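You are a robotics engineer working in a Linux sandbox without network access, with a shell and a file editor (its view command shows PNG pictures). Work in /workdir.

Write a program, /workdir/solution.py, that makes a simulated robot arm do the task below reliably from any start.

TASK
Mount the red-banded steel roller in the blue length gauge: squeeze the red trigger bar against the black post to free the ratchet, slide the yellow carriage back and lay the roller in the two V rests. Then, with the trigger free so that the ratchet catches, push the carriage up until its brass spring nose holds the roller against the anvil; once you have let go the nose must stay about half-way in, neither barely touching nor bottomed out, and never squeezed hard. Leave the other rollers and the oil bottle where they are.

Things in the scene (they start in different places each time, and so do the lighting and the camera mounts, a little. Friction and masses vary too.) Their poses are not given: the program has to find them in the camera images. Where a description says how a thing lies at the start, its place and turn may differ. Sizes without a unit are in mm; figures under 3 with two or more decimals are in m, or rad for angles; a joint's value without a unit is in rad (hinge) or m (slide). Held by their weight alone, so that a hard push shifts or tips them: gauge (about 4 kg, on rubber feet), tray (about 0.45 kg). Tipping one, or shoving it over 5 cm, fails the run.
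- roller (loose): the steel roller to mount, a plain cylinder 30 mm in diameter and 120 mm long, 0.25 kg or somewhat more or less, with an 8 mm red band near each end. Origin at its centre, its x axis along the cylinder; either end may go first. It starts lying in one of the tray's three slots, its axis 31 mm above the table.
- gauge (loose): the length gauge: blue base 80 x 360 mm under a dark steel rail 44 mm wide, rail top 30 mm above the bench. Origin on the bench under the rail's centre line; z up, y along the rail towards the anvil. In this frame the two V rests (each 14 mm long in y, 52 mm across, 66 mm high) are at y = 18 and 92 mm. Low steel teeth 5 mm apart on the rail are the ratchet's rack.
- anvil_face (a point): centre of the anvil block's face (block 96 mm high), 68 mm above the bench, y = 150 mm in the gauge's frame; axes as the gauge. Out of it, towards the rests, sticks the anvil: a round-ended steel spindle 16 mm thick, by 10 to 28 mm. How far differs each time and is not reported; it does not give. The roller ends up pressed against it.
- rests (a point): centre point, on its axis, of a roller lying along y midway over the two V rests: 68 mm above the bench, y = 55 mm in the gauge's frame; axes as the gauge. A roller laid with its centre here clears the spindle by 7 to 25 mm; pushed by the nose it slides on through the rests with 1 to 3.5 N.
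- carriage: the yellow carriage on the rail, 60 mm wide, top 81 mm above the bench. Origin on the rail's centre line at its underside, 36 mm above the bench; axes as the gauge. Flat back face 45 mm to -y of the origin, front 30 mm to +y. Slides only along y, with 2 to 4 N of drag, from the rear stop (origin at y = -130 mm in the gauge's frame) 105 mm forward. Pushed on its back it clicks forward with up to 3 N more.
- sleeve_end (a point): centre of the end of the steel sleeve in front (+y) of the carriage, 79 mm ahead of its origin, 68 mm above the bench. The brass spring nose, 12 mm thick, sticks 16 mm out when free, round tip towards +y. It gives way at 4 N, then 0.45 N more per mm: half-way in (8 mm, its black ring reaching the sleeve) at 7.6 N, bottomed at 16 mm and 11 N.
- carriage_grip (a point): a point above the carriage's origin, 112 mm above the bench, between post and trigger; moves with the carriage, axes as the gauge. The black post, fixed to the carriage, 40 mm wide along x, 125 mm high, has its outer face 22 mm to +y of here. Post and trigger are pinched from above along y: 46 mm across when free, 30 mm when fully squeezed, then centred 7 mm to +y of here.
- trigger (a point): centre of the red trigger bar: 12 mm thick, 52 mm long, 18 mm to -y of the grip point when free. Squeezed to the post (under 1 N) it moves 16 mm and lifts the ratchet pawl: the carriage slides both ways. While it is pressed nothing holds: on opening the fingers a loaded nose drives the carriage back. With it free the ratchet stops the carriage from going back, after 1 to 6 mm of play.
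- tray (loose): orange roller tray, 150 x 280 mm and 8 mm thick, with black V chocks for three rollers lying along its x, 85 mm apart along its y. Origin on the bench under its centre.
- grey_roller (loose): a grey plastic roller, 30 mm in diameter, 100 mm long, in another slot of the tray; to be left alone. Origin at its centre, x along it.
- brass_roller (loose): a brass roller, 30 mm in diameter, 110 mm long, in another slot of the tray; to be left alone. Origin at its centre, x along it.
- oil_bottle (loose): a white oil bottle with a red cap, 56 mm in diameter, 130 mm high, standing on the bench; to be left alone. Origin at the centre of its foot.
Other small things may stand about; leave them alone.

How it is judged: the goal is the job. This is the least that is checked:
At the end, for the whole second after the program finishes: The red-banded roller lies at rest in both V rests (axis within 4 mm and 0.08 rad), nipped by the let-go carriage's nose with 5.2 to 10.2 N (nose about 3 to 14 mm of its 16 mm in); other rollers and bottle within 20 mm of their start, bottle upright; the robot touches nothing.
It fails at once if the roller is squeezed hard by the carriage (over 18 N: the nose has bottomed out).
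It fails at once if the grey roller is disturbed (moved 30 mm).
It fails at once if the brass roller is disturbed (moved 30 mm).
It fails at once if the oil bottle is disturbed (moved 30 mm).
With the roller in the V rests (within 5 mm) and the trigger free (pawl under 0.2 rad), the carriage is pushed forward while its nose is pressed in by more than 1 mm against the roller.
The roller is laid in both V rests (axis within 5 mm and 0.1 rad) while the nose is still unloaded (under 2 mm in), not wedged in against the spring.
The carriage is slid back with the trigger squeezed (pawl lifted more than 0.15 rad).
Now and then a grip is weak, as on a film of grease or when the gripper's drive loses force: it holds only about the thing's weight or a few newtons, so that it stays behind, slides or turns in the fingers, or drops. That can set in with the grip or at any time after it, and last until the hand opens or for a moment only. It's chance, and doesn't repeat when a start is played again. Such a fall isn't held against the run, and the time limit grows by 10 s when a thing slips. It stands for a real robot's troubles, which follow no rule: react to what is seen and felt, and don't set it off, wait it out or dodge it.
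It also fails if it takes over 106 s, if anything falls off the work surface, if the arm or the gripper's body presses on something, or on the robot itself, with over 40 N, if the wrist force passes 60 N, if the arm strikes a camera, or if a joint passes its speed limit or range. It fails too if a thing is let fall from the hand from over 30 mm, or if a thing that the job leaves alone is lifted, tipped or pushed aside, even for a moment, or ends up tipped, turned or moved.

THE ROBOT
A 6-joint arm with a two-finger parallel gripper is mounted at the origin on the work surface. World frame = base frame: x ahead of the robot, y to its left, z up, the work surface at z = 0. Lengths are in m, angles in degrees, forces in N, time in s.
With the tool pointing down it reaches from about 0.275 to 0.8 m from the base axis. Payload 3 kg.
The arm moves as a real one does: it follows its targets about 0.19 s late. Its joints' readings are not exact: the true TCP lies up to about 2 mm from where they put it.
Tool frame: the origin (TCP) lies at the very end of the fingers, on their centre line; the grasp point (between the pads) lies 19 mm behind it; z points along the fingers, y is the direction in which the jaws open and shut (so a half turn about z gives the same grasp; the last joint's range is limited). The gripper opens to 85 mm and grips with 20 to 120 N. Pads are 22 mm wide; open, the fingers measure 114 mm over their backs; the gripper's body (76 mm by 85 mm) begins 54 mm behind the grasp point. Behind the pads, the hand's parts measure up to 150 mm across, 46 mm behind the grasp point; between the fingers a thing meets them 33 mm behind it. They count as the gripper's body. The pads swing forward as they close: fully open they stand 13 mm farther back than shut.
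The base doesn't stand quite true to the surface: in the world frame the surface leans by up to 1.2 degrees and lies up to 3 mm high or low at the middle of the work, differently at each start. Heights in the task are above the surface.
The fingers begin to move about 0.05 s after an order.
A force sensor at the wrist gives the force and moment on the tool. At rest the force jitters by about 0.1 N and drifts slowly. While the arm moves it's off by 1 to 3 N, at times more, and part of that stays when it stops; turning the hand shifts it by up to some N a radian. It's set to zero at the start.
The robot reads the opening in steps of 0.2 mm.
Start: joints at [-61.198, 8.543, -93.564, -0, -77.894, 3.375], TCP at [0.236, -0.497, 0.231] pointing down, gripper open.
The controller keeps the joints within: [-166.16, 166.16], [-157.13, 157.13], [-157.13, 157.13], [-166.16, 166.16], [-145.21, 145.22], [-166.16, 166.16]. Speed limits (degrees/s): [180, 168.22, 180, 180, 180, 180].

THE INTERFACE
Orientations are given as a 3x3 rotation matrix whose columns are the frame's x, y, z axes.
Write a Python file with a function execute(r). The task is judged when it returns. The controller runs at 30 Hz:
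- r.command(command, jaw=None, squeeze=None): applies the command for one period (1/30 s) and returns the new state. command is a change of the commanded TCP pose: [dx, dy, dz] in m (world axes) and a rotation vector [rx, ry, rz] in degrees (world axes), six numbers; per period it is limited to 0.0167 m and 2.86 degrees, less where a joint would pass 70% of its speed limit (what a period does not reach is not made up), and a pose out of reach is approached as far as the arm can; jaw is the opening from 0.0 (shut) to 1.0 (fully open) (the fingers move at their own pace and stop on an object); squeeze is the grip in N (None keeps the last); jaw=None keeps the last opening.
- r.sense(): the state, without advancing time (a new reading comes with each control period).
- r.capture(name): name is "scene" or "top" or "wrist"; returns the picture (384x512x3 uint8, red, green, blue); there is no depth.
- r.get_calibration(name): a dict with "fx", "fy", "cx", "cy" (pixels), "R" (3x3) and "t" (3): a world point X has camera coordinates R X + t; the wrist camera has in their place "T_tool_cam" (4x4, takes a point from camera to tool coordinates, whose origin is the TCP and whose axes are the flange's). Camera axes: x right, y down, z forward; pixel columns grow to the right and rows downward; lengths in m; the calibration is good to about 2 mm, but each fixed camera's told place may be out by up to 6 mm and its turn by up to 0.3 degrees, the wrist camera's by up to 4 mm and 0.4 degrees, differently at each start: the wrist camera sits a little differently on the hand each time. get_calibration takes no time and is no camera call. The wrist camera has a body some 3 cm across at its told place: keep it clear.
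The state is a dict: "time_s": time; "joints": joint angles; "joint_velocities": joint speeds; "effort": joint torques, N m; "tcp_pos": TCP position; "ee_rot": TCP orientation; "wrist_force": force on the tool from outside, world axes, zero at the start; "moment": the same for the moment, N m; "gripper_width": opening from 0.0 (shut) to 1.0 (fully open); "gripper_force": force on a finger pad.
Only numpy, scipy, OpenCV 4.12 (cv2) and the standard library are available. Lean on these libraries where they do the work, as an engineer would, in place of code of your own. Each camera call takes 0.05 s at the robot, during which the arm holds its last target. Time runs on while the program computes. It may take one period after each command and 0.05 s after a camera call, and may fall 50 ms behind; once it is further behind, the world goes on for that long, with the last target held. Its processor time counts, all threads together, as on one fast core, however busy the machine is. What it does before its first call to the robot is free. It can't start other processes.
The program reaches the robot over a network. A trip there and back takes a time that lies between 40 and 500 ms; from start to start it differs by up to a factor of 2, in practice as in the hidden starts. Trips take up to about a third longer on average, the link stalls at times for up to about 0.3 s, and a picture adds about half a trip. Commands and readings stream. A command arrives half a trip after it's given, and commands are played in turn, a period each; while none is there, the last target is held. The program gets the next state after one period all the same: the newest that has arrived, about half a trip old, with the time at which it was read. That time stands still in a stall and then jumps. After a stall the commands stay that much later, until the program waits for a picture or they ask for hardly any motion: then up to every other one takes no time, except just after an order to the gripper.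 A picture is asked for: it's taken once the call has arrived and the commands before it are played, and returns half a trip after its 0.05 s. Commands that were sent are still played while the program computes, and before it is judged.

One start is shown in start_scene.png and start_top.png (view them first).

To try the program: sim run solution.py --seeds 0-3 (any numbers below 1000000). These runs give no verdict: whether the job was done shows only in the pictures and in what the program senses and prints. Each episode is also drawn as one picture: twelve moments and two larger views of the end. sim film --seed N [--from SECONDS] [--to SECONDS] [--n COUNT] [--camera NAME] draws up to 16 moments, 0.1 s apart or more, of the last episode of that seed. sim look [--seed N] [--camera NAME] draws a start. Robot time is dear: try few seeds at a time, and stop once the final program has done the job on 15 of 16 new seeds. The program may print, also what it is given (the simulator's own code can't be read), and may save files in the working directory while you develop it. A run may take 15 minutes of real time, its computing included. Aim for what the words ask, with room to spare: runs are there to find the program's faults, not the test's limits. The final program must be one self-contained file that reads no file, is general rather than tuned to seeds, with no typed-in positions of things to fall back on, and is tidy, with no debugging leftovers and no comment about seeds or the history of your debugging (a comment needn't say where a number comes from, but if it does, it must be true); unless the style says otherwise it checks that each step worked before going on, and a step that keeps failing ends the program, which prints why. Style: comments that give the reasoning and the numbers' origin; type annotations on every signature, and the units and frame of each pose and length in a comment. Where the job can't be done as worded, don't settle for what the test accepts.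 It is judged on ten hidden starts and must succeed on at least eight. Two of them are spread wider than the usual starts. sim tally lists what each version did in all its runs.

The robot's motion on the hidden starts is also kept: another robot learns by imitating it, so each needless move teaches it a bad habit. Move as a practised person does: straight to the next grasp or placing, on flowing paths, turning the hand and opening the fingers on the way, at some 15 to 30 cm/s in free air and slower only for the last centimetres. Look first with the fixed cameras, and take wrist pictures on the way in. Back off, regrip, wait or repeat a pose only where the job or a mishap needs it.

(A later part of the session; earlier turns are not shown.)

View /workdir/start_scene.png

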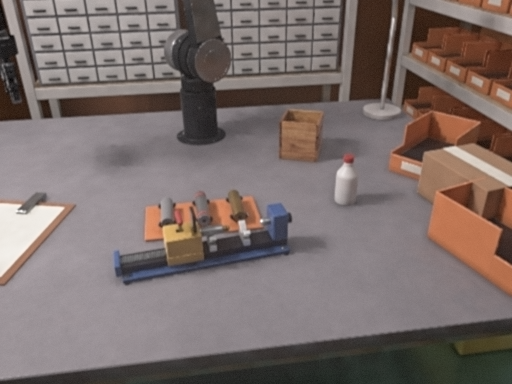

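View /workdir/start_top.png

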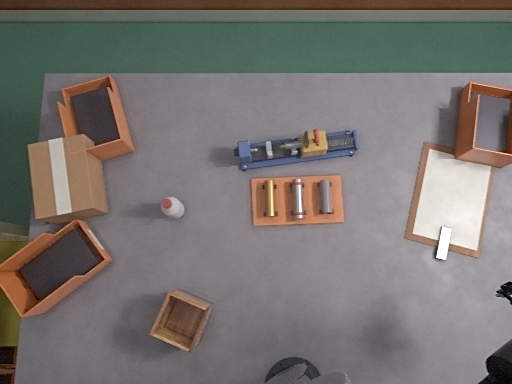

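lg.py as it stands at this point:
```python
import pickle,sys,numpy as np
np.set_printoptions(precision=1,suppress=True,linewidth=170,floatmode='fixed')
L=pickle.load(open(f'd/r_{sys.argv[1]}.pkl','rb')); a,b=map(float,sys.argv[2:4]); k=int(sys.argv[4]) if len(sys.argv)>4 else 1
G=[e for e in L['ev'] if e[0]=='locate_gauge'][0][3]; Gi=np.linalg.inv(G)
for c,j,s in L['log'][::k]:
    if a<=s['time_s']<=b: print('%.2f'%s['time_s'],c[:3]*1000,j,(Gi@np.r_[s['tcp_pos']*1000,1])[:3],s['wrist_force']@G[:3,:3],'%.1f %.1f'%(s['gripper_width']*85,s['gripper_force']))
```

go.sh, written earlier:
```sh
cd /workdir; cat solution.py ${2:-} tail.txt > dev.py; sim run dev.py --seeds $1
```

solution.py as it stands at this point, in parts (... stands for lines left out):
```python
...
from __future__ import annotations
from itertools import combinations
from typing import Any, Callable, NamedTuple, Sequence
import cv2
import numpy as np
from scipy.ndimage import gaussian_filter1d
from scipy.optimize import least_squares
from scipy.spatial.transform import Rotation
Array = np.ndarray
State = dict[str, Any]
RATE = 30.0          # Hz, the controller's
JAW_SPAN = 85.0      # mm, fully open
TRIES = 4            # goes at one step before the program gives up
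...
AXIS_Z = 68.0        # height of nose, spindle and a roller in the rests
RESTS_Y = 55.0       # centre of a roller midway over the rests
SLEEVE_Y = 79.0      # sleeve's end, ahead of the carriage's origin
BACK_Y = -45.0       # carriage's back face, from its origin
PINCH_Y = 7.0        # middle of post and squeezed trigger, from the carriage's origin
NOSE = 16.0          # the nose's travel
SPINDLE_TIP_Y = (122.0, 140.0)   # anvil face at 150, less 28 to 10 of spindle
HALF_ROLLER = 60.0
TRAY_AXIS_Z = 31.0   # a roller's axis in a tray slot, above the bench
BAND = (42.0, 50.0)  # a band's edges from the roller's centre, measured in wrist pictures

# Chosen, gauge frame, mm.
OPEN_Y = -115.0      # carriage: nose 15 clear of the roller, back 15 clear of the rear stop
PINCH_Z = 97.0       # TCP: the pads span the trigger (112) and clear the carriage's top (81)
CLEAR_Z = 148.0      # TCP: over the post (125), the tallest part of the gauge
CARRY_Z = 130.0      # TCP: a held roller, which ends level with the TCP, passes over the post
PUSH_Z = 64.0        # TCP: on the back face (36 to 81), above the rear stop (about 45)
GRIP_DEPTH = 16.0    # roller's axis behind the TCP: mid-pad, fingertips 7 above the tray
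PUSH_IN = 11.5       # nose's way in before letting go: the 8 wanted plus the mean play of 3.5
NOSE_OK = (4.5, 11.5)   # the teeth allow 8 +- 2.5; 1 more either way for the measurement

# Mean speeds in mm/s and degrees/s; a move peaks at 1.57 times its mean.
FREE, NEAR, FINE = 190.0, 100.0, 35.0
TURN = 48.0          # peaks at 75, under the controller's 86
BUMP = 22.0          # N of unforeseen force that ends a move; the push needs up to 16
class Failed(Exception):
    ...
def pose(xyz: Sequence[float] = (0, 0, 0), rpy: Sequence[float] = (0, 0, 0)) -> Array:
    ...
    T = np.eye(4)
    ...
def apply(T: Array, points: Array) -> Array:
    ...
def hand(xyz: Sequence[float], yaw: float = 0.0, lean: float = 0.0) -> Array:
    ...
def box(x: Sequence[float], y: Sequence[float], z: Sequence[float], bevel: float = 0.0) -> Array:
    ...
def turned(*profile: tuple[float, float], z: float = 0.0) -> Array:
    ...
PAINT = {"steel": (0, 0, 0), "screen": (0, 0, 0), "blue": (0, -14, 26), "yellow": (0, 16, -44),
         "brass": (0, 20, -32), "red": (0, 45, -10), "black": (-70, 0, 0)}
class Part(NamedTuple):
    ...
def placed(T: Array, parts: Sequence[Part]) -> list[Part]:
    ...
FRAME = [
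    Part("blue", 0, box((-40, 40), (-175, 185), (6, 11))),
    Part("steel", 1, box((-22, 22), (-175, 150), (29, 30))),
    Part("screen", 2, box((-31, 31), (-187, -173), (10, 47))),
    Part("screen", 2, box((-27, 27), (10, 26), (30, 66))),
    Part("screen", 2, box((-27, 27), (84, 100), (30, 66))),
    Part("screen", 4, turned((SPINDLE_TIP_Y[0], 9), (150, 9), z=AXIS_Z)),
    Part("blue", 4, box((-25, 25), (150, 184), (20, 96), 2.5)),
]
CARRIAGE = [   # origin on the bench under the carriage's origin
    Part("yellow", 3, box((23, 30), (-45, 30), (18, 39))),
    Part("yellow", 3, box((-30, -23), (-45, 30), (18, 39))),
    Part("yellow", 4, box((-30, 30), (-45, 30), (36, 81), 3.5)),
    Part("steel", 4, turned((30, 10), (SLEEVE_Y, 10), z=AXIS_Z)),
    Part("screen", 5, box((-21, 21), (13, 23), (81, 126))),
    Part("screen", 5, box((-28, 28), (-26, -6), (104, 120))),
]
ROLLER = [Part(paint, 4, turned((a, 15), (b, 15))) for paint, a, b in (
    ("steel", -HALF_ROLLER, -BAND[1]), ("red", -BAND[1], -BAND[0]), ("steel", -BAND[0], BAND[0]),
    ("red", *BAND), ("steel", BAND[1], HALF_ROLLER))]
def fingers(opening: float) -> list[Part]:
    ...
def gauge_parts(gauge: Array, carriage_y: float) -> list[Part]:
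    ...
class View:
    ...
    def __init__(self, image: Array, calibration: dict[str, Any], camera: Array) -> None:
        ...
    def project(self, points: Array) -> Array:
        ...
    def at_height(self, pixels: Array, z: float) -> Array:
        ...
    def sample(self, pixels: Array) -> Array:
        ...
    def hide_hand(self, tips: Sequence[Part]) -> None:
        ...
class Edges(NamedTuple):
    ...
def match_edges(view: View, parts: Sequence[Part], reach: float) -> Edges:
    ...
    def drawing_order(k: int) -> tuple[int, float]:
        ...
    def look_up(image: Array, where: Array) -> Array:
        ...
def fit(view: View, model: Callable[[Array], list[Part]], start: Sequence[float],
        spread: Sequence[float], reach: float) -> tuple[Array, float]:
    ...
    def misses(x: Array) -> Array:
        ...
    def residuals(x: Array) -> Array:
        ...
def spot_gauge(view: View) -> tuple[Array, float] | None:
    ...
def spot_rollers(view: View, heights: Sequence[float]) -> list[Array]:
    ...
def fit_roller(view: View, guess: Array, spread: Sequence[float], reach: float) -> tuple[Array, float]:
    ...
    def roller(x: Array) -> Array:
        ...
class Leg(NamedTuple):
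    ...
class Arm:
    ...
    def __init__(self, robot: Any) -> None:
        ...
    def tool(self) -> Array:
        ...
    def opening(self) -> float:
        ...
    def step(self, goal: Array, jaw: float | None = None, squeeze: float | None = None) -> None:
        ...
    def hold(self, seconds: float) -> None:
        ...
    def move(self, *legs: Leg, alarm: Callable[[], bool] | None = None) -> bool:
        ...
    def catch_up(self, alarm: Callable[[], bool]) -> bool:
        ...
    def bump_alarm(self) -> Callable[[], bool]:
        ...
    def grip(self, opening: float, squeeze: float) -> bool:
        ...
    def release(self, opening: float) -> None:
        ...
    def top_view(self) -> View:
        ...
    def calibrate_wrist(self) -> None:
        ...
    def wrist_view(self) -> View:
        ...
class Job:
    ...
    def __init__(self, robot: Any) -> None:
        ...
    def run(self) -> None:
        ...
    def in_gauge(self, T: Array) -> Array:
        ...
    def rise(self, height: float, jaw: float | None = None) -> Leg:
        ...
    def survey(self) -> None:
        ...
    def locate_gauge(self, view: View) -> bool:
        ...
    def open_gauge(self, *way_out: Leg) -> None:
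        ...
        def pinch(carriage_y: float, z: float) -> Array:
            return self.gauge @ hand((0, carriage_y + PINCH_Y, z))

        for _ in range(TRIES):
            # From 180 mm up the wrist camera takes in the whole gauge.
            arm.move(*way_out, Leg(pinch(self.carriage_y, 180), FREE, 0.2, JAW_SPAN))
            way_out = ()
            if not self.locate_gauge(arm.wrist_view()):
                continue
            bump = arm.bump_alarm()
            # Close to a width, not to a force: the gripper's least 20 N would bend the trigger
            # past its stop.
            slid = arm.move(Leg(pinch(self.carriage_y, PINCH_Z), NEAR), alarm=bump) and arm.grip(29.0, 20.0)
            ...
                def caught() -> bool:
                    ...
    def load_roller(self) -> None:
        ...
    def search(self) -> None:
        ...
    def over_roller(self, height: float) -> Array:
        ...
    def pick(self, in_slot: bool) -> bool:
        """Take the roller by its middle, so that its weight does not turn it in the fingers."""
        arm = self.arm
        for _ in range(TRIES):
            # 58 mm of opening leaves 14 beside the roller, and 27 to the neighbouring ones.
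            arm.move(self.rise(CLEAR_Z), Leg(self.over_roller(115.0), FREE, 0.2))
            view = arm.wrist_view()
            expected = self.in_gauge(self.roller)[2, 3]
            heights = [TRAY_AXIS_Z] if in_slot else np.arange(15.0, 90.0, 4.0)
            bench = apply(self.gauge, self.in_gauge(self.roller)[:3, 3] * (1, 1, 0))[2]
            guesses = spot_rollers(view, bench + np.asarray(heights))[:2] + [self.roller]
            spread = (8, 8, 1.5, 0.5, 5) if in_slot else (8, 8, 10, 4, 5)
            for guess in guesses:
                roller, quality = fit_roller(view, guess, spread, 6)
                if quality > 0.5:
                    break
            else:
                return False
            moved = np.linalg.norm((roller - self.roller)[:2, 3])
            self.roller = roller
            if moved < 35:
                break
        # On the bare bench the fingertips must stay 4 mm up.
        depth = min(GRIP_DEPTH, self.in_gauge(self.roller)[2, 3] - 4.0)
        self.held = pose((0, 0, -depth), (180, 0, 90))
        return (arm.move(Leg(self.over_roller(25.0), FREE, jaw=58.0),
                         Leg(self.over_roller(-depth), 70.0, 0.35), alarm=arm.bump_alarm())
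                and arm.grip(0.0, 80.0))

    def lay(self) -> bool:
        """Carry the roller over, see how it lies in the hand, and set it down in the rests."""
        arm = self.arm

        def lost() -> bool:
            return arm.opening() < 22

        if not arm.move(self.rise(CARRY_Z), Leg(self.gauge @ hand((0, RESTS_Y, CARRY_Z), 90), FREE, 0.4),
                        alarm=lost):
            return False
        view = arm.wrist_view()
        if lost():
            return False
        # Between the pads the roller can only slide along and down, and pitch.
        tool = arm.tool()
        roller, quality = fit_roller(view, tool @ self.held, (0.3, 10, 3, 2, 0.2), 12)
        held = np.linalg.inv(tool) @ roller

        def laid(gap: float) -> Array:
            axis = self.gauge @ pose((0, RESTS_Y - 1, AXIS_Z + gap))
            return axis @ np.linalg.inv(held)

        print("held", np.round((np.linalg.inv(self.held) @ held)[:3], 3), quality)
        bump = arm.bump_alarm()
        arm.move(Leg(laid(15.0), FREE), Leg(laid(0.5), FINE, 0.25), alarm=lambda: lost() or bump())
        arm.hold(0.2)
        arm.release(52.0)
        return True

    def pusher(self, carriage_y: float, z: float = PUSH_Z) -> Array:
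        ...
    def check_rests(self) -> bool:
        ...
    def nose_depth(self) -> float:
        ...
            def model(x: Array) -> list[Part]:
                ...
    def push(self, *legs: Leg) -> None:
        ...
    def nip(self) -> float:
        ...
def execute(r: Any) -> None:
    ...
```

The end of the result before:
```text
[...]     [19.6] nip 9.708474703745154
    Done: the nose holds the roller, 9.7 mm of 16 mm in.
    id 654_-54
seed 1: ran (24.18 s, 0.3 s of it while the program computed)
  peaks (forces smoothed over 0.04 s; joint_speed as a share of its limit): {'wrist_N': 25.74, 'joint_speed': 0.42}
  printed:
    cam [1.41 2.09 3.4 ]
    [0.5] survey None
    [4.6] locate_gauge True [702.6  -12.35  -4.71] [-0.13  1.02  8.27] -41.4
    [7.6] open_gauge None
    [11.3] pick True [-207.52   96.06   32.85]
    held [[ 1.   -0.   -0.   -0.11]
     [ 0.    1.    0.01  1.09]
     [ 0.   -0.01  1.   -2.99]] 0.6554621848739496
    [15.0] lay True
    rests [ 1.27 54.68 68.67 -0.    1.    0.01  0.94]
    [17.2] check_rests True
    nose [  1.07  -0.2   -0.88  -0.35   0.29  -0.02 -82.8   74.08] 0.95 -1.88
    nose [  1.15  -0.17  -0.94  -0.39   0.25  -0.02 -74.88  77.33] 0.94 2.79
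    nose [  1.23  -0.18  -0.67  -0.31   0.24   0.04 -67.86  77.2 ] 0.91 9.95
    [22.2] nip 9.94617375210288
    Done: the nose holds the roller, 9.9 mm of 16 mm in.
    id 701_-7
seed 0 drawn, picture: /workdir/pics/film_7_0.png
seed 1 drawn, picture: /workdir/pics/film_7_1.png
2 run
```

```bash
cd /workdir; python3 lg.py 654_-54 4.8 7.2 3; echo; python3 lg.py 654_-54 9 14.3 3;echo;  python3 lg.py 654_-54 16.3 19.6 2; cat > pv.py <<'E'
import pickle,sys,cv2,numpy as np
im=[]
for n in sys.argv[1:]:
    L=pickle.load(open(f'd/r_{n}.pkl','rb')); im+=[p[1][:,:,::-1] for p in L['pics'][3:]]
while len(im)%4: im.append(im[0]*0)
cv2.imwrite('m.png',np.vstack([np.hstack(im[i:i+4]) for i in range(0,len(im),4)]))
E
python3 pv.py 654_-54 701_-7
```

View /workdir/m.png

View /workdir/pics/film_7_0.png

```text
4.80 [ 0.1 -0.1 -4.3] None [  0.6 -34.9 165.1] [-6.0 -2.7 -0.1] 84.9 0.0
4.90 [ 0.1 -0.1 -3.0] None [ -0.4 -34.2 149.3] [-5.5 -3.0  0.3] 84.9 0.0
5.00 [ 0.0 -0.0 -1.2] None [ -0.6 -33.1 133.4] [-5.4 -2.5 -0.2] 84.9 0.0
5.10 [0.0 0.0 0.0] 0.3411764705882353 [ -0.4 -34.1 119.1] [-6.9 -2.6 -1.0] 84.9 0.0
5.20 [0.0 0.0 0.0] None [ -0.3 -35.7 107.8] [-5.9 -3.3 -1.0] 84.9 0.0
5.30 [0.0 0.0 0.0] None [ -0.2 -36.9 101.0] [-5.5 -2.7 -1.0] 82.6 0.0
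5.40 [0.0 0.0 0.0] None [ -0.0 -37.6  98.6] [-6.2 -2.4 -0.4] 69.5 0.0
5.50 [0.0 0.0 0.0] None [  0.3 -37.8  98.3] [-6.1 -2.9 -0.1] 55.1 0.0
5.60 [0.0 0.0 0.0] None [  0.4 -38.0  98.2] [-6.1 -3.4  0.5] 40.0 0.3
5.70 [0.0 0.0 0.0] None [  0.4 -37.9  98.2] [-6.6 -1.1  4.6] 29.2 4.8
5.80 [-0.2 -1.5 -0.0] None [  0.4 -37.9  98.2] [-6.5 -1.9  4.8] 29.2 4.9
5.90 [-0.4 -3.1 -0.0] None [  0.4 -37.9  98.2] [-6.5 -2.0  4.9] 29.2 4.9
6.00 [-0.6 -4.2 -0.1] None [  0.4 -37.9  98.2] [-6.1 -1.4  4.9] 29.2 5.0
6.10 [-0.6 -4.7 -0.1] None [  0.4 -39.8  98.2] [-5.9  1.9  4.1] 29.2 6.1
6.20 [-0.6 -4.3 -0.1] None [  0.3 -45.9  98.0] [-4.8  2.5 12.4] 29.2 6.8
6.30 [-0.5 -3.3 -0.1] None [  0.1 -55.7  97.6] [-4.7  2.7 13.0] 29.2 7.2
6.40 [-0.2 -1.8 -0.0] None [ -0.5 -68.0  96.7] [-1.5  3.4 12.3] 29.2 7.4
6.50 [-0.0 -0.1 -0.0] None [ -1.4 -81.0  95.5] [-2.1  2.5 12.0] 29.2 7.2
6.60 [0.0 0.0 0.0] None [ -1.5 -92.8  95.2] [-5.1  1.4 12.6] 29.2 6.8
6.70 [0.0 0.0 0.0] None [  -1.5 -101.3   94.9] [-4.2  0.8 12.3] 29.2 6.2
6.80 [0.0 0.0 0.0] None [  -1.6 -105.8   94.7] [-5.2 -0.4 10.9] 29.2 5.7
6.90 [0.0 0.0 0.0] None [  -1.6 -107.3   94.6] [-5.3 -0.4 11.8] 29.2 5.5
6.99 [0.0 0.0 0.0] None [  -1.6 -107.8   94.6] [-5.0 -0.3 11.4] 29.2 5.5
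7.10 [ 0.0 -0.0  1.9] None [  -1.9 -108.2   93.8] [-6.2 -2.7 -0.3] 41.1 0.2
7.20 [ 0.0 -0.1  4.9] None [  -1.9 -108.3   93.5] [-6.1 -2.1 -0.1] 55.9 0.0

9.09 [-0.5  0.1 -5.3] None [-197.4  -60.4  147.3] [-7.1 -4.3  0.1] 76.1 0.0
9.19 [-0.7  0.2 -7.4] None [-197.5  -60.3  147.2] [-6.8 -4.5  0.3] 69.2 0.0
9.29 [-0.8  0.2 -9.1] None [-197.3  -60.2  145.3] [-6.2 -4.1  0.2] 58.2 0.0
9.39 [-0.6  0.2 -8.8] None [-197.0  -60.3  137.9] [-7.4 -4.1  1.5] 58.0 0.0
9.49 [-0.3  0.1 -6.2] None [-198.4  -60.5  120.7] [-7.6 -3.8  1.0] 58.0 0.0
9.59 [-0.0  0.1 -3.2] None [-200.3  -60.8   97.5] [-5.3 -4.1  1.0] 58.0 0.0
9.69 [-0.0  0.0 -1.9] None [-202.2  -61.1   72.0] [-6.2 -4.1 -0.3] 58.0 0.0
9.79 [-0.0  0.0 -0.1] None [-204.1  -61.1   49.6] [-7.3 -3.4 -0.5] 58.0 0.0
9.89 [0.0 0.0 0.0] None [-205.1  -61.1   33.9] [-7.6 -4.2 -0.5] 58.0 0.0
9.98 [0.0 0.0 0.0] None [-205.4  -61.0   24.8] [-7.4 -3.7 -0.8] 58.0 0.0
10.09 [0.0 0.0 0.0] None [-205.7  -60.9   19.0] [-6.5 -3.6 -0.1] 46.1 0.0
10.19 [0.0 0.0 0.0] None [-205.6  -61.1   17.2] [ -4.7 -11.5   4.4] 31.1 2.2
10.29 [ 0.0 -0.0  0.7] None [-205.5  -60.7   17.2] [-12.1  -3.6  29.6] 27.7 76.7
10.39 [ 0.0 -0.1  4.4] None [-205.5  -60.7   17.2] [-12.1  -3.4  29.4] 27.7 76.7
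10.49 [ 0.0 -0.1  7.2] None [-205.5  -60.7   17.2] [-12.2  -3.6  29.6] 27.7 76.7
10.59 [ 0.4 -0.0  8.6] None [-205.5  -60.7   17.2] [-12.0  -3.4  29.6] 27.7 76.7
10.69 [1.7 0.5 8.3] None [-207.3  -60.6   19.8] [-5.6 -4.0 -3.7] 27.7 78.9
10.79 [3.0 1.1 6.2] None [-212.6  -60.3   31.9] [-8.7 -5.4 -3.7] 27.7 78.9
10.89 [4.1 1.6 3.0] None [-211.8  -59.7   53.1] [-6.3 -4.5 -3.3] 27.7 78.9
10.99 [5.1 2.0 0.0] None [-207.6  -58.5   77.7] [-7.2 -4.4 -2.8] 27.7 78.9
11.09 [6.0 2.3 0.0] None [-200.7  -55.3   99.6] [-6.9 -5.7 -2.1] 27.7 78.9
11.19 [6.6 2.6 0.0] None [-190.6  -50.2  116.1] [-8.8 -4.4 -2.7] 27.7 78.9
11.29 [6.9 2.7 0.0] None [-177.3  -43.4  125.8] [-8.1 -6.1 -1.7] 27.7 78.9
11.39 [7.1 2.8 0.0] None [-162.7  -35.3  128.3] [-7.6 -6.5 -2.9] 27.7 79.0
11.49 [6.9 2.7 0.0] None [-146.1  -26.0  128.8] [-8.0 -6.3 -4.7] 27.7 78.9
11.59 [6.5 2.6 0.0] None [-127.6  -15.7  129.1] [-8.2 -7.3 -2.4] 27.7 78.9
11.69 [5.9 2.3 0.0] None [-108.2   -5.0  129.3] [-7.4 -9.8 -1.6] 27.7 78.9
11.79 [5.0 2.0 0.0] None [-88.6   5.9 129.3] [-7.5 -9.9 -2.5] 27.7 78.9
11.89 [4.0 1.6 0.0] None [-69.7  16.5 129.3] [ -6.0 -11.2  -3.6] 27.7 78.9
11.99 [2.8 1.1 0.0] None [-52.2  26.4 129.1] [ -5.7 -10.5  -3.0] 27.7 78.9
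12.09 [1.5 0.6 0.0] None [-36.6  35.3 128.9] [ -4.8 -10.9  -3.2] 27.7 78.9
12.19 [0.1 0.1 0.0] None [-23.5  42.7 128.7] [ -4.8 -12.1  -2.6] 27.7 78.9
12.29 [0.0 0.0 0.0] None [-13.5  48.5 128.4] [ -4.5 -11.4  -3.1] 27.7 78.9
12.39 [0.0 0.0 0.0] None [ -6.9  52.3 128.0] [ -4.9 -11.7  -3.3] 27.7 78.9
12.78 [-0.0 -0.0 -0.7] None [ -0.6  55.4 130.2] [ -4.5 -12.0  -2.6] 27.7 78.9
12.88 [-0.0 -0.1 -4.2] None [ -0.4  55.4 130.3] [ -4.4 -12.1  -2.6] 27.7 78.9
12.98 [-0.1 -0.2 -6.1] None [ -0.2  55.5 130.3] [ -4.3 -12.3  -2.5] 27.7 78.9
13.08 [-0.1 -0.1 -6.6] None [ -0.3  55.3 129.6] [ -4.0 -12.0  -1.9] 27.7 78.9
13.18 [-0.0 -0.1 -4.9] None [  1.4  55.1 125.5] [ -4.6 -12.0  -0.7] 27.7 78.9
13.28 [-0.0  0.0 -1.6] None [  3.4  55.2 112.2] [ -4.2 -12.4  -2.5] 27.7 78.9
13.38 [-0.0  0.0 -0.6] None [ 1.4 54.5 92.2] [ -4.3 -12.4  -3.4] 27.7 78.9
13.48 [0.0 0.0 0.0] None [-0.1 53.8 74.1] [ -5.4 -11.9  -3.5] 27.7 78.9
13.58 [0.0 0.0 0.0] None [-0.6 53.5 63.2] [ -4.3 -12.6  -3.4] 27.7 78.9
13.68 [0.0 0.0 0.0] None [-0.3 53.5 58.6] [ -4.3 -12.2  -3.0] 27.7 78.9
13.78 [0.0 0.0 0.0] None [ 0.1 53.5 57.5] [ -4.2 -12.2  -2.7] 27.7 78.9
13.88 [ 0.0 -0.0  0.7] None [ 0.4 53.5 57.3] [ -4.3 -12.1   0.2] 34.8 0.0
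13.98 [ 0.0 -0.1  4.3] None [ 0.6 53.5 57.3] [ -4.7 -11.8   0.7] 49.4 0.0
14.08 [ 0.0 -0.1  6.9] None [ 0.7 52.9 57.3] [ -4.6 -12.0   0.3] 52.1 0.0
14.18 [ 0.0 -0.1  7.8] None [ 0.7 52.5 57.3] [ -4.6 -12.1   0.2] 52.1 0.0
14.28 [-0.1 -1.3  6.6] None [-1.6 51.7 58.4] [ -3.9 -12.3  -0.9] 52.1 0.0

16.31 [-0.0  0.1 -4.8] None [   0.3 -178.9  140.7] [-7.0 -7.7 -1.6] 0.0 0.0
16.38 [-0.0  0.1 -5.2] None [   0.4 -179.1  139.3] [-7.1 -7.7 -1.6] 0.0 0.0
16.44 [-0.0  0.1 -5.2] None [   0.5 -179.2  136.2] [-7.1 -7.8 -1.5] 0.0 0.0
16.51 [-0.0  0.1 -4.8] None [   0.6 -179.3  130.7] [-6.5 -6.8 -1.2] 0.0 0.0
16.57 [-0.0  0.1 -4.0] None [   0.5 -179.3  123.2] [-7.1 -7.6 -1.7] 0.0 0.0
16.64 [-0.0  0.0 -2.9] None [   0.3 -179.2  114.1] [-6.8 -7.0 -1.5] 0.0 0.0
16.71 [ 0.0  0.1 -1.6] None [   0.2 -179.2  104.1] [-7.1 -6.6 -1.9] 0.0 0.0
16.77 [ 0.1  0.4 -0.2] None [   0.0 -179.2   94.1] [-7.2 -7.3 -1.8] 0.0 0.0
16.84 [0.1 0.7 0.0] None [  -0.1 -179.2   84.8] [-6.2 -7.1 -2.0] 0.0 0.0
16.91 [0.1 1.0 0.0] None [  -0.2 -179.2   76.9] [-6.3 -7.6 -2.6] 0.0 0.0
16.98 [0.2 1.3 0.0] None [  -0.4 -179.2   70.8] [-7.1 -7.4 -2.3] 0.0 0.0
17.04 [0.2 1.5 0.0] None [  -0.5 -179.2   67.2] [-6.8 -7.5 -1.6] 0.0 0.0
17.11 [0.2 1.6 0.0] None [  -0.5 -179.3   65.6] [-6.8 -7.1 -1.5] 0.0 0.0
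17.18 [0.2 1.8 0.0] None [  -0.6 -179.3   64.8] [-6.8 -7.3 -1.8] 0.0 0.0
17.24 [0.2 1.8 0.0] None [  -1.1 -178.9   63.7] [-6.8 -8.0 -1.7] 0.0 0.0
17.31 [0.2 1.8 0.0] None [  -1.5 -176.6   62.3] [-7.5 -7.8 -1.9] 0.0 0.0
17.38 [0.2 1.7 0.0] None [  -1.9 -172.9   60.6] [-6.8 -7.9 -2.8] 0.0 0.0
17.44 [0.2 1.6 0.0] None [  -1.8 -169.1   60.0] [ -9.2 -14.7  -1.7] -0.0 2.8
17.51 [0.2 1.5 0.0] None [  -1.7 -165.1   60.5] [ -8.7 -15.2  -9.2] -0.0 3.6
17.57 [0.2 1.2 0.0] None [  -1.5 -161.5   61.1] [-8.0 -9.7 -6.6] -0.0 1.6
17.64 [0.1 1.0 0.0] None [  -1.2 -157.0   61.8] [ -7.3 -10.4  -5.9] -0.0 1.7
17.71 [0.1 0.7 0.0] None [  -0.9 -153.2   62.4] [ -9.0 -12.5  -7.2] -0.0 2.8
17.77 [0.1 0.4 0.0] None [  -0.7 -149.7   62.8] [ -8.9 -12.9  -7.9] -0.0 2.7
17.84 [0.0 0.1 0.0] None [  -0.6 -146.8   62.9] [ -8.8 -14.8  -9.1] -0.0 4.0
17.91 [0.0 0.0 0.0] None [  -0.6 -144.5   62.8] [ -8.8 -15.9  -9.1] -0.0 4.6
17.98 [0.0 0.0 0.0] None [  -0.6 -142.6   62.8] [ -9.1 -16.7  -8.5] -0.0 4.7
18.04 [0.0 0.0 0.0] None [  -0.6 -141.1   62.8] [ -8.4 -16.6  -8.8] -0.0 5.0
18.11 [0.0 0.0 0.0] None [  -0.6 -140.2   62.8] [ -8.9 -18.1  -9.4] -0.0 5.3
18.54 [0.1 0.5 0.0] None [  -0.6 -139.4   62.8] [ -9.0 -18.5  -9.4] -0.0 5.5
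18.61 [0.1 0.8 0.0] None [  -0.6 -139.4   62.8] [ -9.1 -18.7  -9.3] -0.0 5.5
18.68 [0.1 0.6 0.0] None [  -0.6 -139.4   62.8] [ -9.0 -18.5  -9.4] -0.0 5.5
18.74 [0.0 0.0 0.0] None [  -0.6 -139.4   62.8] [ -9.1 -18.8  -9.4] -0.0 5.5
18.81 [-0.1 -0.9 -0.0] None [  -0.6 -139.1   62.8] [ -9.1 -18.7  -9.2] -0.0 5.7
18.88 [-0.2 -1.7 -0.0] None [  -0.6 -138.4   62.7] [ -9.3 -19.3  -9.3] -0.0 5.9
18.94 [-0.2 -1.6 -0.0] None [  -0.6 -137.4   62.7] [ -8.7 -18.9  -9.3] -0.0 5.7
19.01 [-0.1 -0.7 -0.0] None [  -0.6 -136.5   62.8] [ -8.9 -18.2 -10.0] -0.0 5.3
19.07 [0.0 0.0 0.0] None [  -0.6 -136.3   62.8] [ -8.5 -18.6  -9.9] -0.0 5.4
19.14 [0.0 0.0 0.0] None [  -0.6 -136.3   62.8] [ -8.6 -18.4  -9.9] -0.0 5.4
19.21 [0.0 0.0 0.0] None [  -0.6 -136.3   62.8] [ -8.3 -18.2  -9.8] -0.0 5.4
19.27 [0.0 0.0 0.0] None [  -0.6 -136.6   62.8] [ -7.2 -14.7  -9.0] -0.0 3.7
```

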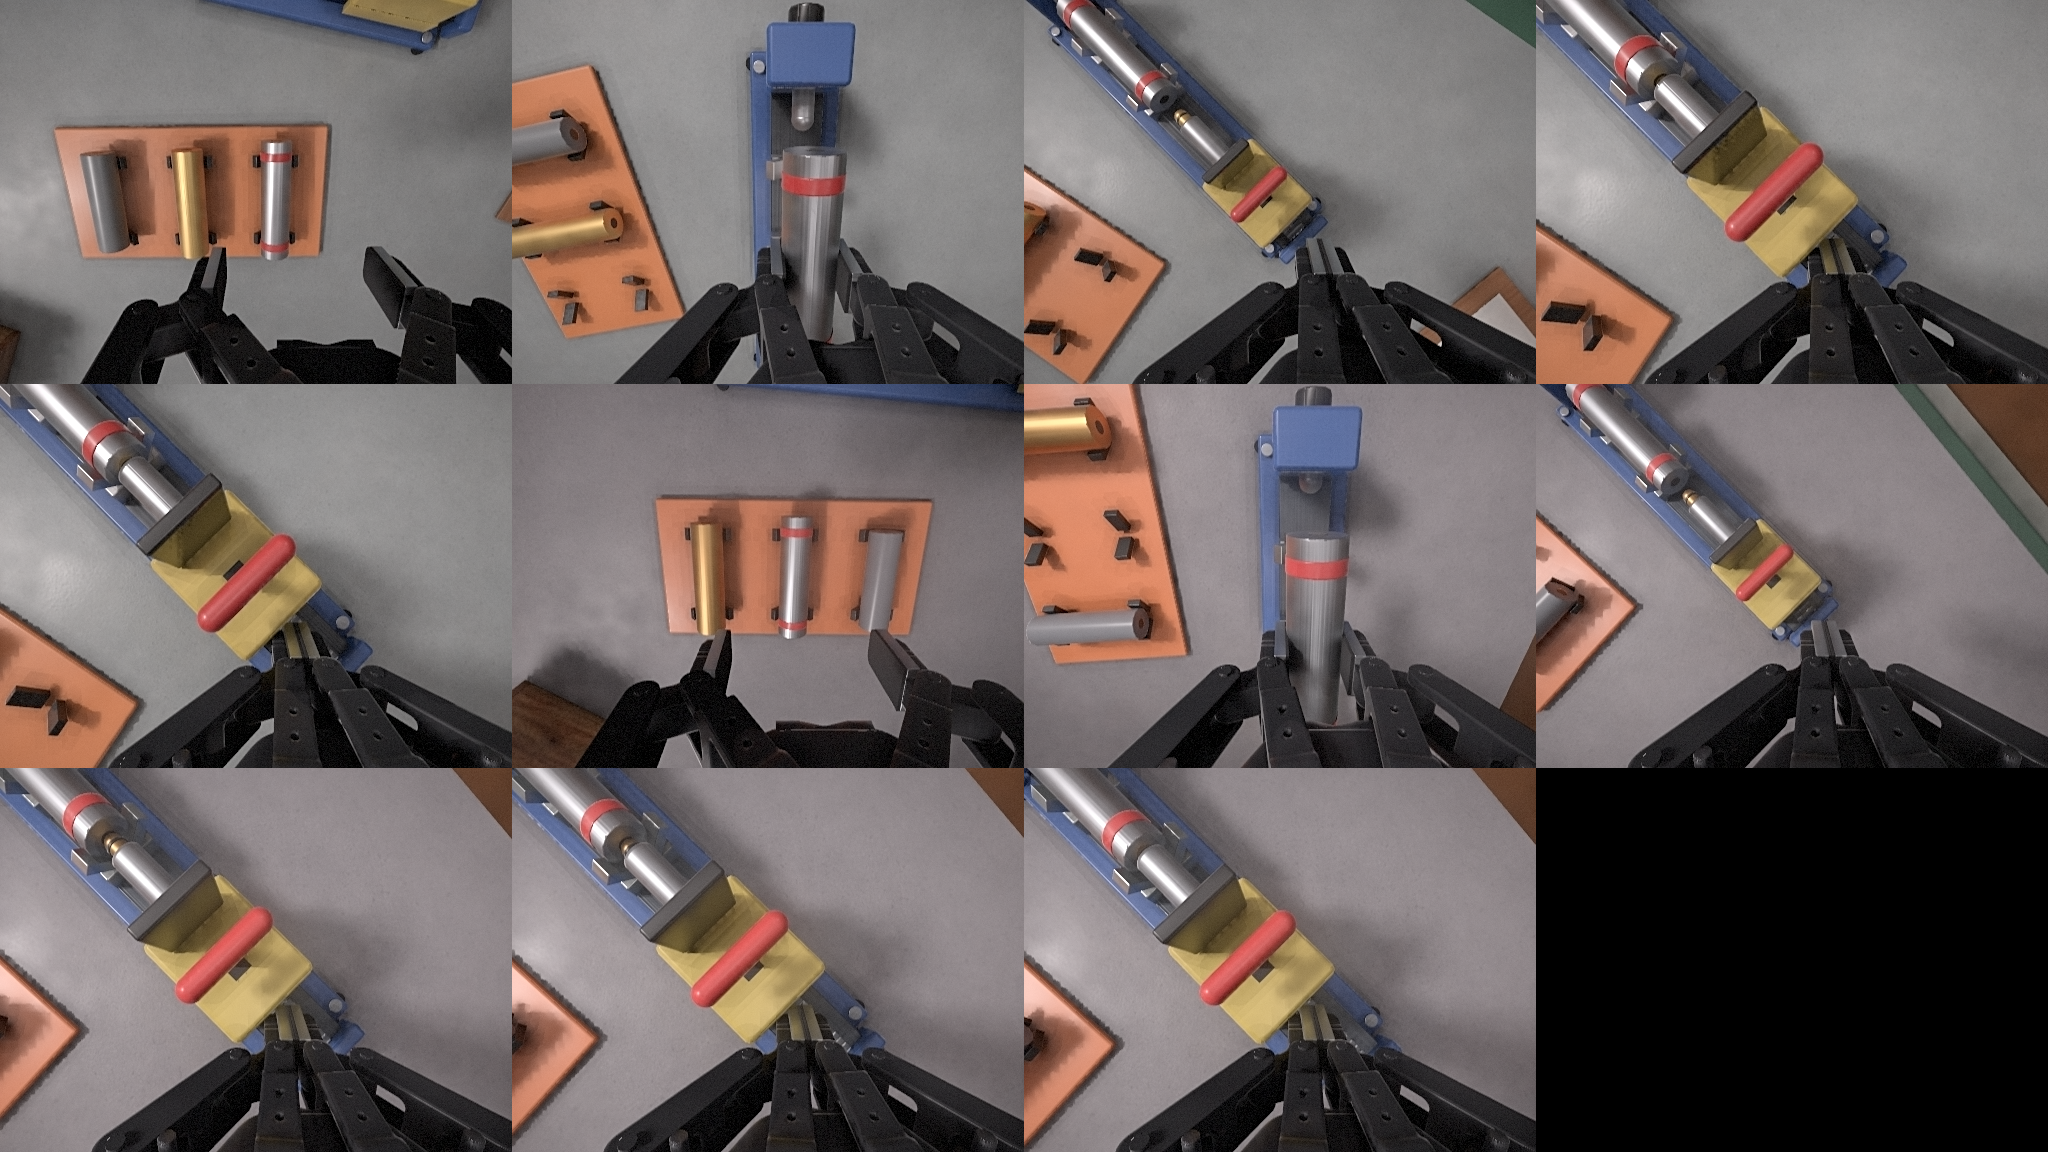

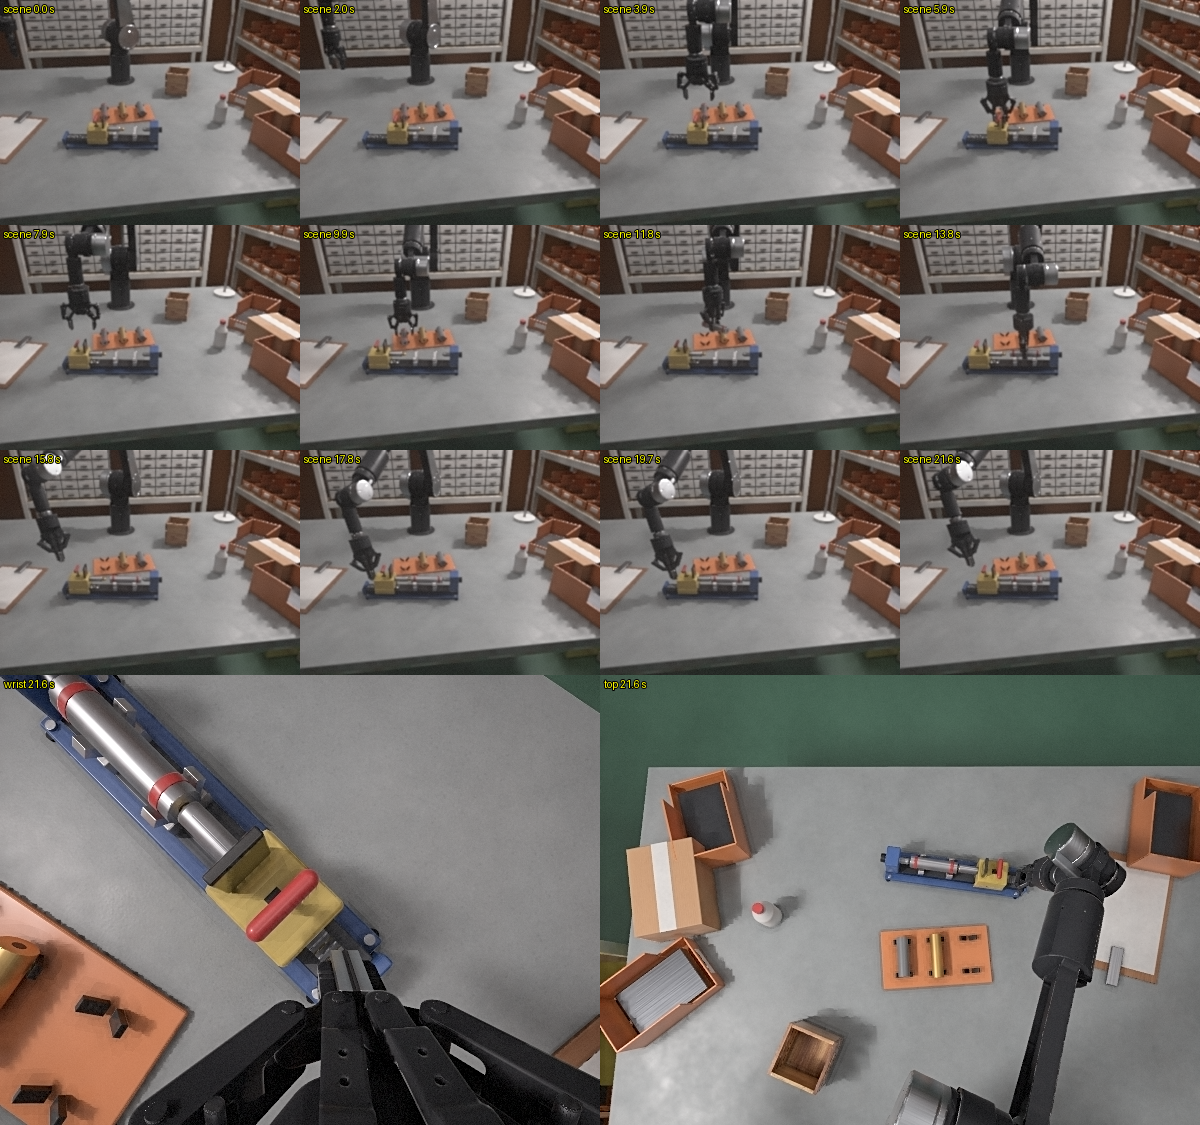

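```bash
cd /workdir; python3 - <<'E'
import pickle,numpy as np
np.set_printoptions(precision=2,suppress=True,linewidth=170)
for n in ('654_-54','701_-7'):
    L=pickle.load(open(f'd/r_{n}.pkl','rb'))
    for nm,im,s,k in L['pics'][2:]:
        nx=L['log'][k][2] if k<len(L['log']) else s; n2=L['log'][min(k+2,len(L['log'])-1)][2]
        print(nm,'%.2f %.2f %.2f'%(L['log'][k-1][2]['time_s'],s['time_s'],nx['time_s']),s['joint_velocities'],(nx['tcp_pos']-s['tcp_pos'])*1000,(n2['tcp_pos']-s['tcp_pos'])*1000)
s=open('/workdir/solution.py').read()
s=s.replace("arm.grip(29.0, 20.0)","arm.grip(30.0, 20.0)").replace("arm.grip(0.0, 80.0)","arm.grip(0.0, 55.0)").replace("PUSH_Z = 64.0","PUSH_Z = 67.0")
s=s.replace("Leg(laid(15.0), FREE), Leg(laid(0.5), FINE, 0.25)","Leg(laid(12.0), NEAR), Leg(laid(0.0), 25.0, 0.3)")
s=s.replace("Leg(self.over_roller(25.0), FREE, jaw=58.0)","Leg(self.over_roller(10.0), 150.0, jaw=58.0)").replace("Leg(self.over_roller(-depth), 70.0, 0.35)","Leg(self.over_roller(-depth), 45.0, 0.35)")
open('/workdir/solution.py','w').write(s)
E
cat > side.txt <<'E'

_run=Job.run
def _run2(self):
    _run(self)
    y=self.carriage_y+SLEEVE_Y+4
    self.arm.move(self.rise(160),Leg(self.gauge@hand((-30,y-20,150)),FREE,.1,85.)); self.arm.hold(.5); v=self.arm.wrist_view()
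    def model(x):
        gauge = self.gauge @ pose(x[:3], x[3:6])
        return gauge_parts(gauge, x[6]) + placed(gauge @ pose((0, x[7], AXIS_Z)), ROLLER)
    x,q=fit(v,model,np.r_[np.zeros(6),self.carriage_y,self.in_gauge(self.roller)[1,3]],(3,3,2,.4,.4,.5,6,6),9)
    print('SIDE',x,q,NOSE - (x[7] - HALF_ROLLER - x[6] - SLEEVE_Y))
Job.run=_run2
E
bash go.sh 2-5 side.txt
```

```text
wrist 3.83 4.11 4.23 [ 0.11  0.09  0.14  0.05 -0.11 -0.08] [ 0.09  0.06 -0.02] [ 0.11  0.1  -0.05]
wrist 8.63 8.93 8.96 [ 0.87 -0.16 -1.17 -0.03  0.52 -0.09] [-0.15  0.24 -0.2 ] [-0.34  0.6  -0.42]
wrist 12.46 12.75 12.78 [ 0.11  0.42  0.81  0.02 -0.37 -0.61] [0.12 0.02 0.07] [0.29 0.04 0.13]
wrist 15.72 16.01 16.04 [-0.02  1.22 -0.38  0.31  0.43  0.18] [-0.11  0.05 -0.55] [-0.33  0.1  -1.51]
wrist 18.11 18.40 18.51 [ 0.02 -0.01 -0.05 -0.02  0.07  0.  ] [0.01 0.01 0.  ] [-0. -0. -0.]
wrist 19.31 19.60 19.68 [-1.49 -0.    2.19  0.01 -1.07 -0.49] [ 0.6  -1.84  1.12] [ 0.55 -2.92  1.39]
wrist 4.26 4.54 4.66 [ 0.06  0.2   0.31  0.02 -0.05 -0.09] [ 0.08  0.06 -0.02] [ 0.1   0.09 -0.07]
wrist 9.66 9.95 9.98 [ 0.4  -0.25 -0.5   0.32  0.22  0.24] [-0.11  0.13 -0.09] [-0.28  0.33 -0.19]
wrist 13.65 13.94 13.97 [-0.06  0.47  0.87  0.01 -0.37 -0.5 ] [0.12 0.01 0.03] [0.28 0.03 0.02]
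wrist 16.91 17.20 17.23 [-0.04  0.27  0.21  0.25  0.3   0.24] [ 0.08 -0.04 -0.07] [ 0.17 -0.16 -0.18]
wrist 19.30 19.59 19.69 [-0.02 -0.   -0.1   0.07 -0.02  0.08] [-0.    0.01 -0.02] [-0.01  0.01 -0.03]
wrist 20.46 20.75 20.86 [-0.03 -0.02 -0.04  0.05  0.07 -0.02] [-0.   -0.01 -0.  ] [-0.01 -0.   -0.01]
wrist 21.86 22.15 22.26 [ 0.01 -0.04  0.05 -0.02 -0.06 -0.14] [-0.    0.01  0.  ] [-0.    0.01  0.01]
seed 2: ran (26.38 s, 0.35 s of it while the program computed)
  peaks (forces smoothed over 0.04 s; joint_speed as a share of its limit): {'wrist_N': 13.84, 'joint_speed': 0.58}
  printed:
    cam [ 3.02 -1.07  2.58]
    [0.6] survey None
    [4.5] locate_gauge True [678.96 -45.43  -5.2 ] [ 0.64  0.03 -6.84] -30.9
    [7.6] open_gauge None
    [12.1] pick True [-219.44  234.41   32.17]
    held [[ 1.    0.   -0.    0.  ]
     [-0.    1.   -0.02  0.9 ]
     [-0.    0.02  1.   -1.56]] 0.541095890410959
    [15.8] lay True
    rests [ 2.26 54.38 68.88 -0.    1.    0.01  0.96]
    [18.0] check_rests True
    nose [  2.18   0.05   0.07   0.35  -0.01   0.09 -83.1   68.98] 0.91 2.93
    nose [  2.06  -0.08   0.12   0.34   0.07   0.07 -77.21  68.89] 0.89 8.91
    [21.9] nip 8.90616906719086
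    Done: the nose holds the roller, 8.9 mm of 16 mm in.
    SIDE [  0.08   0.46  -0.13   0.3    0.12  -0.11 -82.53  67.06] 0.8821917808219178 5.4088802836510155
    id 682_-46
seed 3: ran (2.53 s)
  peaks (forces smoothed over 0.04 s; joint_speed as a share of its limit): {'wrist_N': 0.02, 'joint_speed': 0.0}
  printed:
    Stopped: the top camera does not show the gauge.
    id None
seed 4: ran (2.9 s)
  peaks (forces smoothed over 0.04 s; joint_speed as a share of its limit): {'wrist_N': 0.03, 'joint_speed': 0.0}
  printed:
    Stopped: the top camera does not show the gauge.
    id None
seed 5: ran (25.92 s, 0.33 s of it while the program computed)
  peaks (forces smoothed over 0.04 s; joint_speed as a share of its limit): {'wrist_N': 18.41, 'joint_speed': 0.61}
  printed:
    cam [-2.58 -1.48  1.11]
    [0.6] survey None
    [4.9] locate_gauge True [611.35 125.69  -2.33] [ 1.11  0.33 -3.51] -31.1
    [8.0] open_gauge None
    [11.2] pick True [-173.6   -86.39   30.87]
    held [[ 1.    0.   -0.    0.14]
     [-0.    1.   -0.    2.15]
     [-0.    0.    1.   -3.1 ]] 0.6111111111111112
    [15.5] lay True
    rests [ 1.02 55.78 68.14 -0.01  1.   -0.01  0.94]
    [17.7] check_rests True
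    nose [  1.3    0.19  -0.79  -0.14   0.24   0.03 -83.97  65.62] 0.96 5.41
    nose [  0.96  -0.23  -0.78  -0.16   0.31  -0.07 -82.92  63.51] 0.95 8.58
    [21.5] nip 8.579794419838322
    Done: the nose holds the roller, 8.6 mm of 16 mm in.
    SIDE [ -0.05   0.08  -0.67  -0.07  -0.11  -0.02 -82.27  63.55] 0.9078014184397163 9.183914249603873
    id 608_129
seed 2 drawn, picture: /workdir/pics/film_11_2.png
seed 5 drawn, picture: /workdir/pics/film_11_5.png
4 run
```

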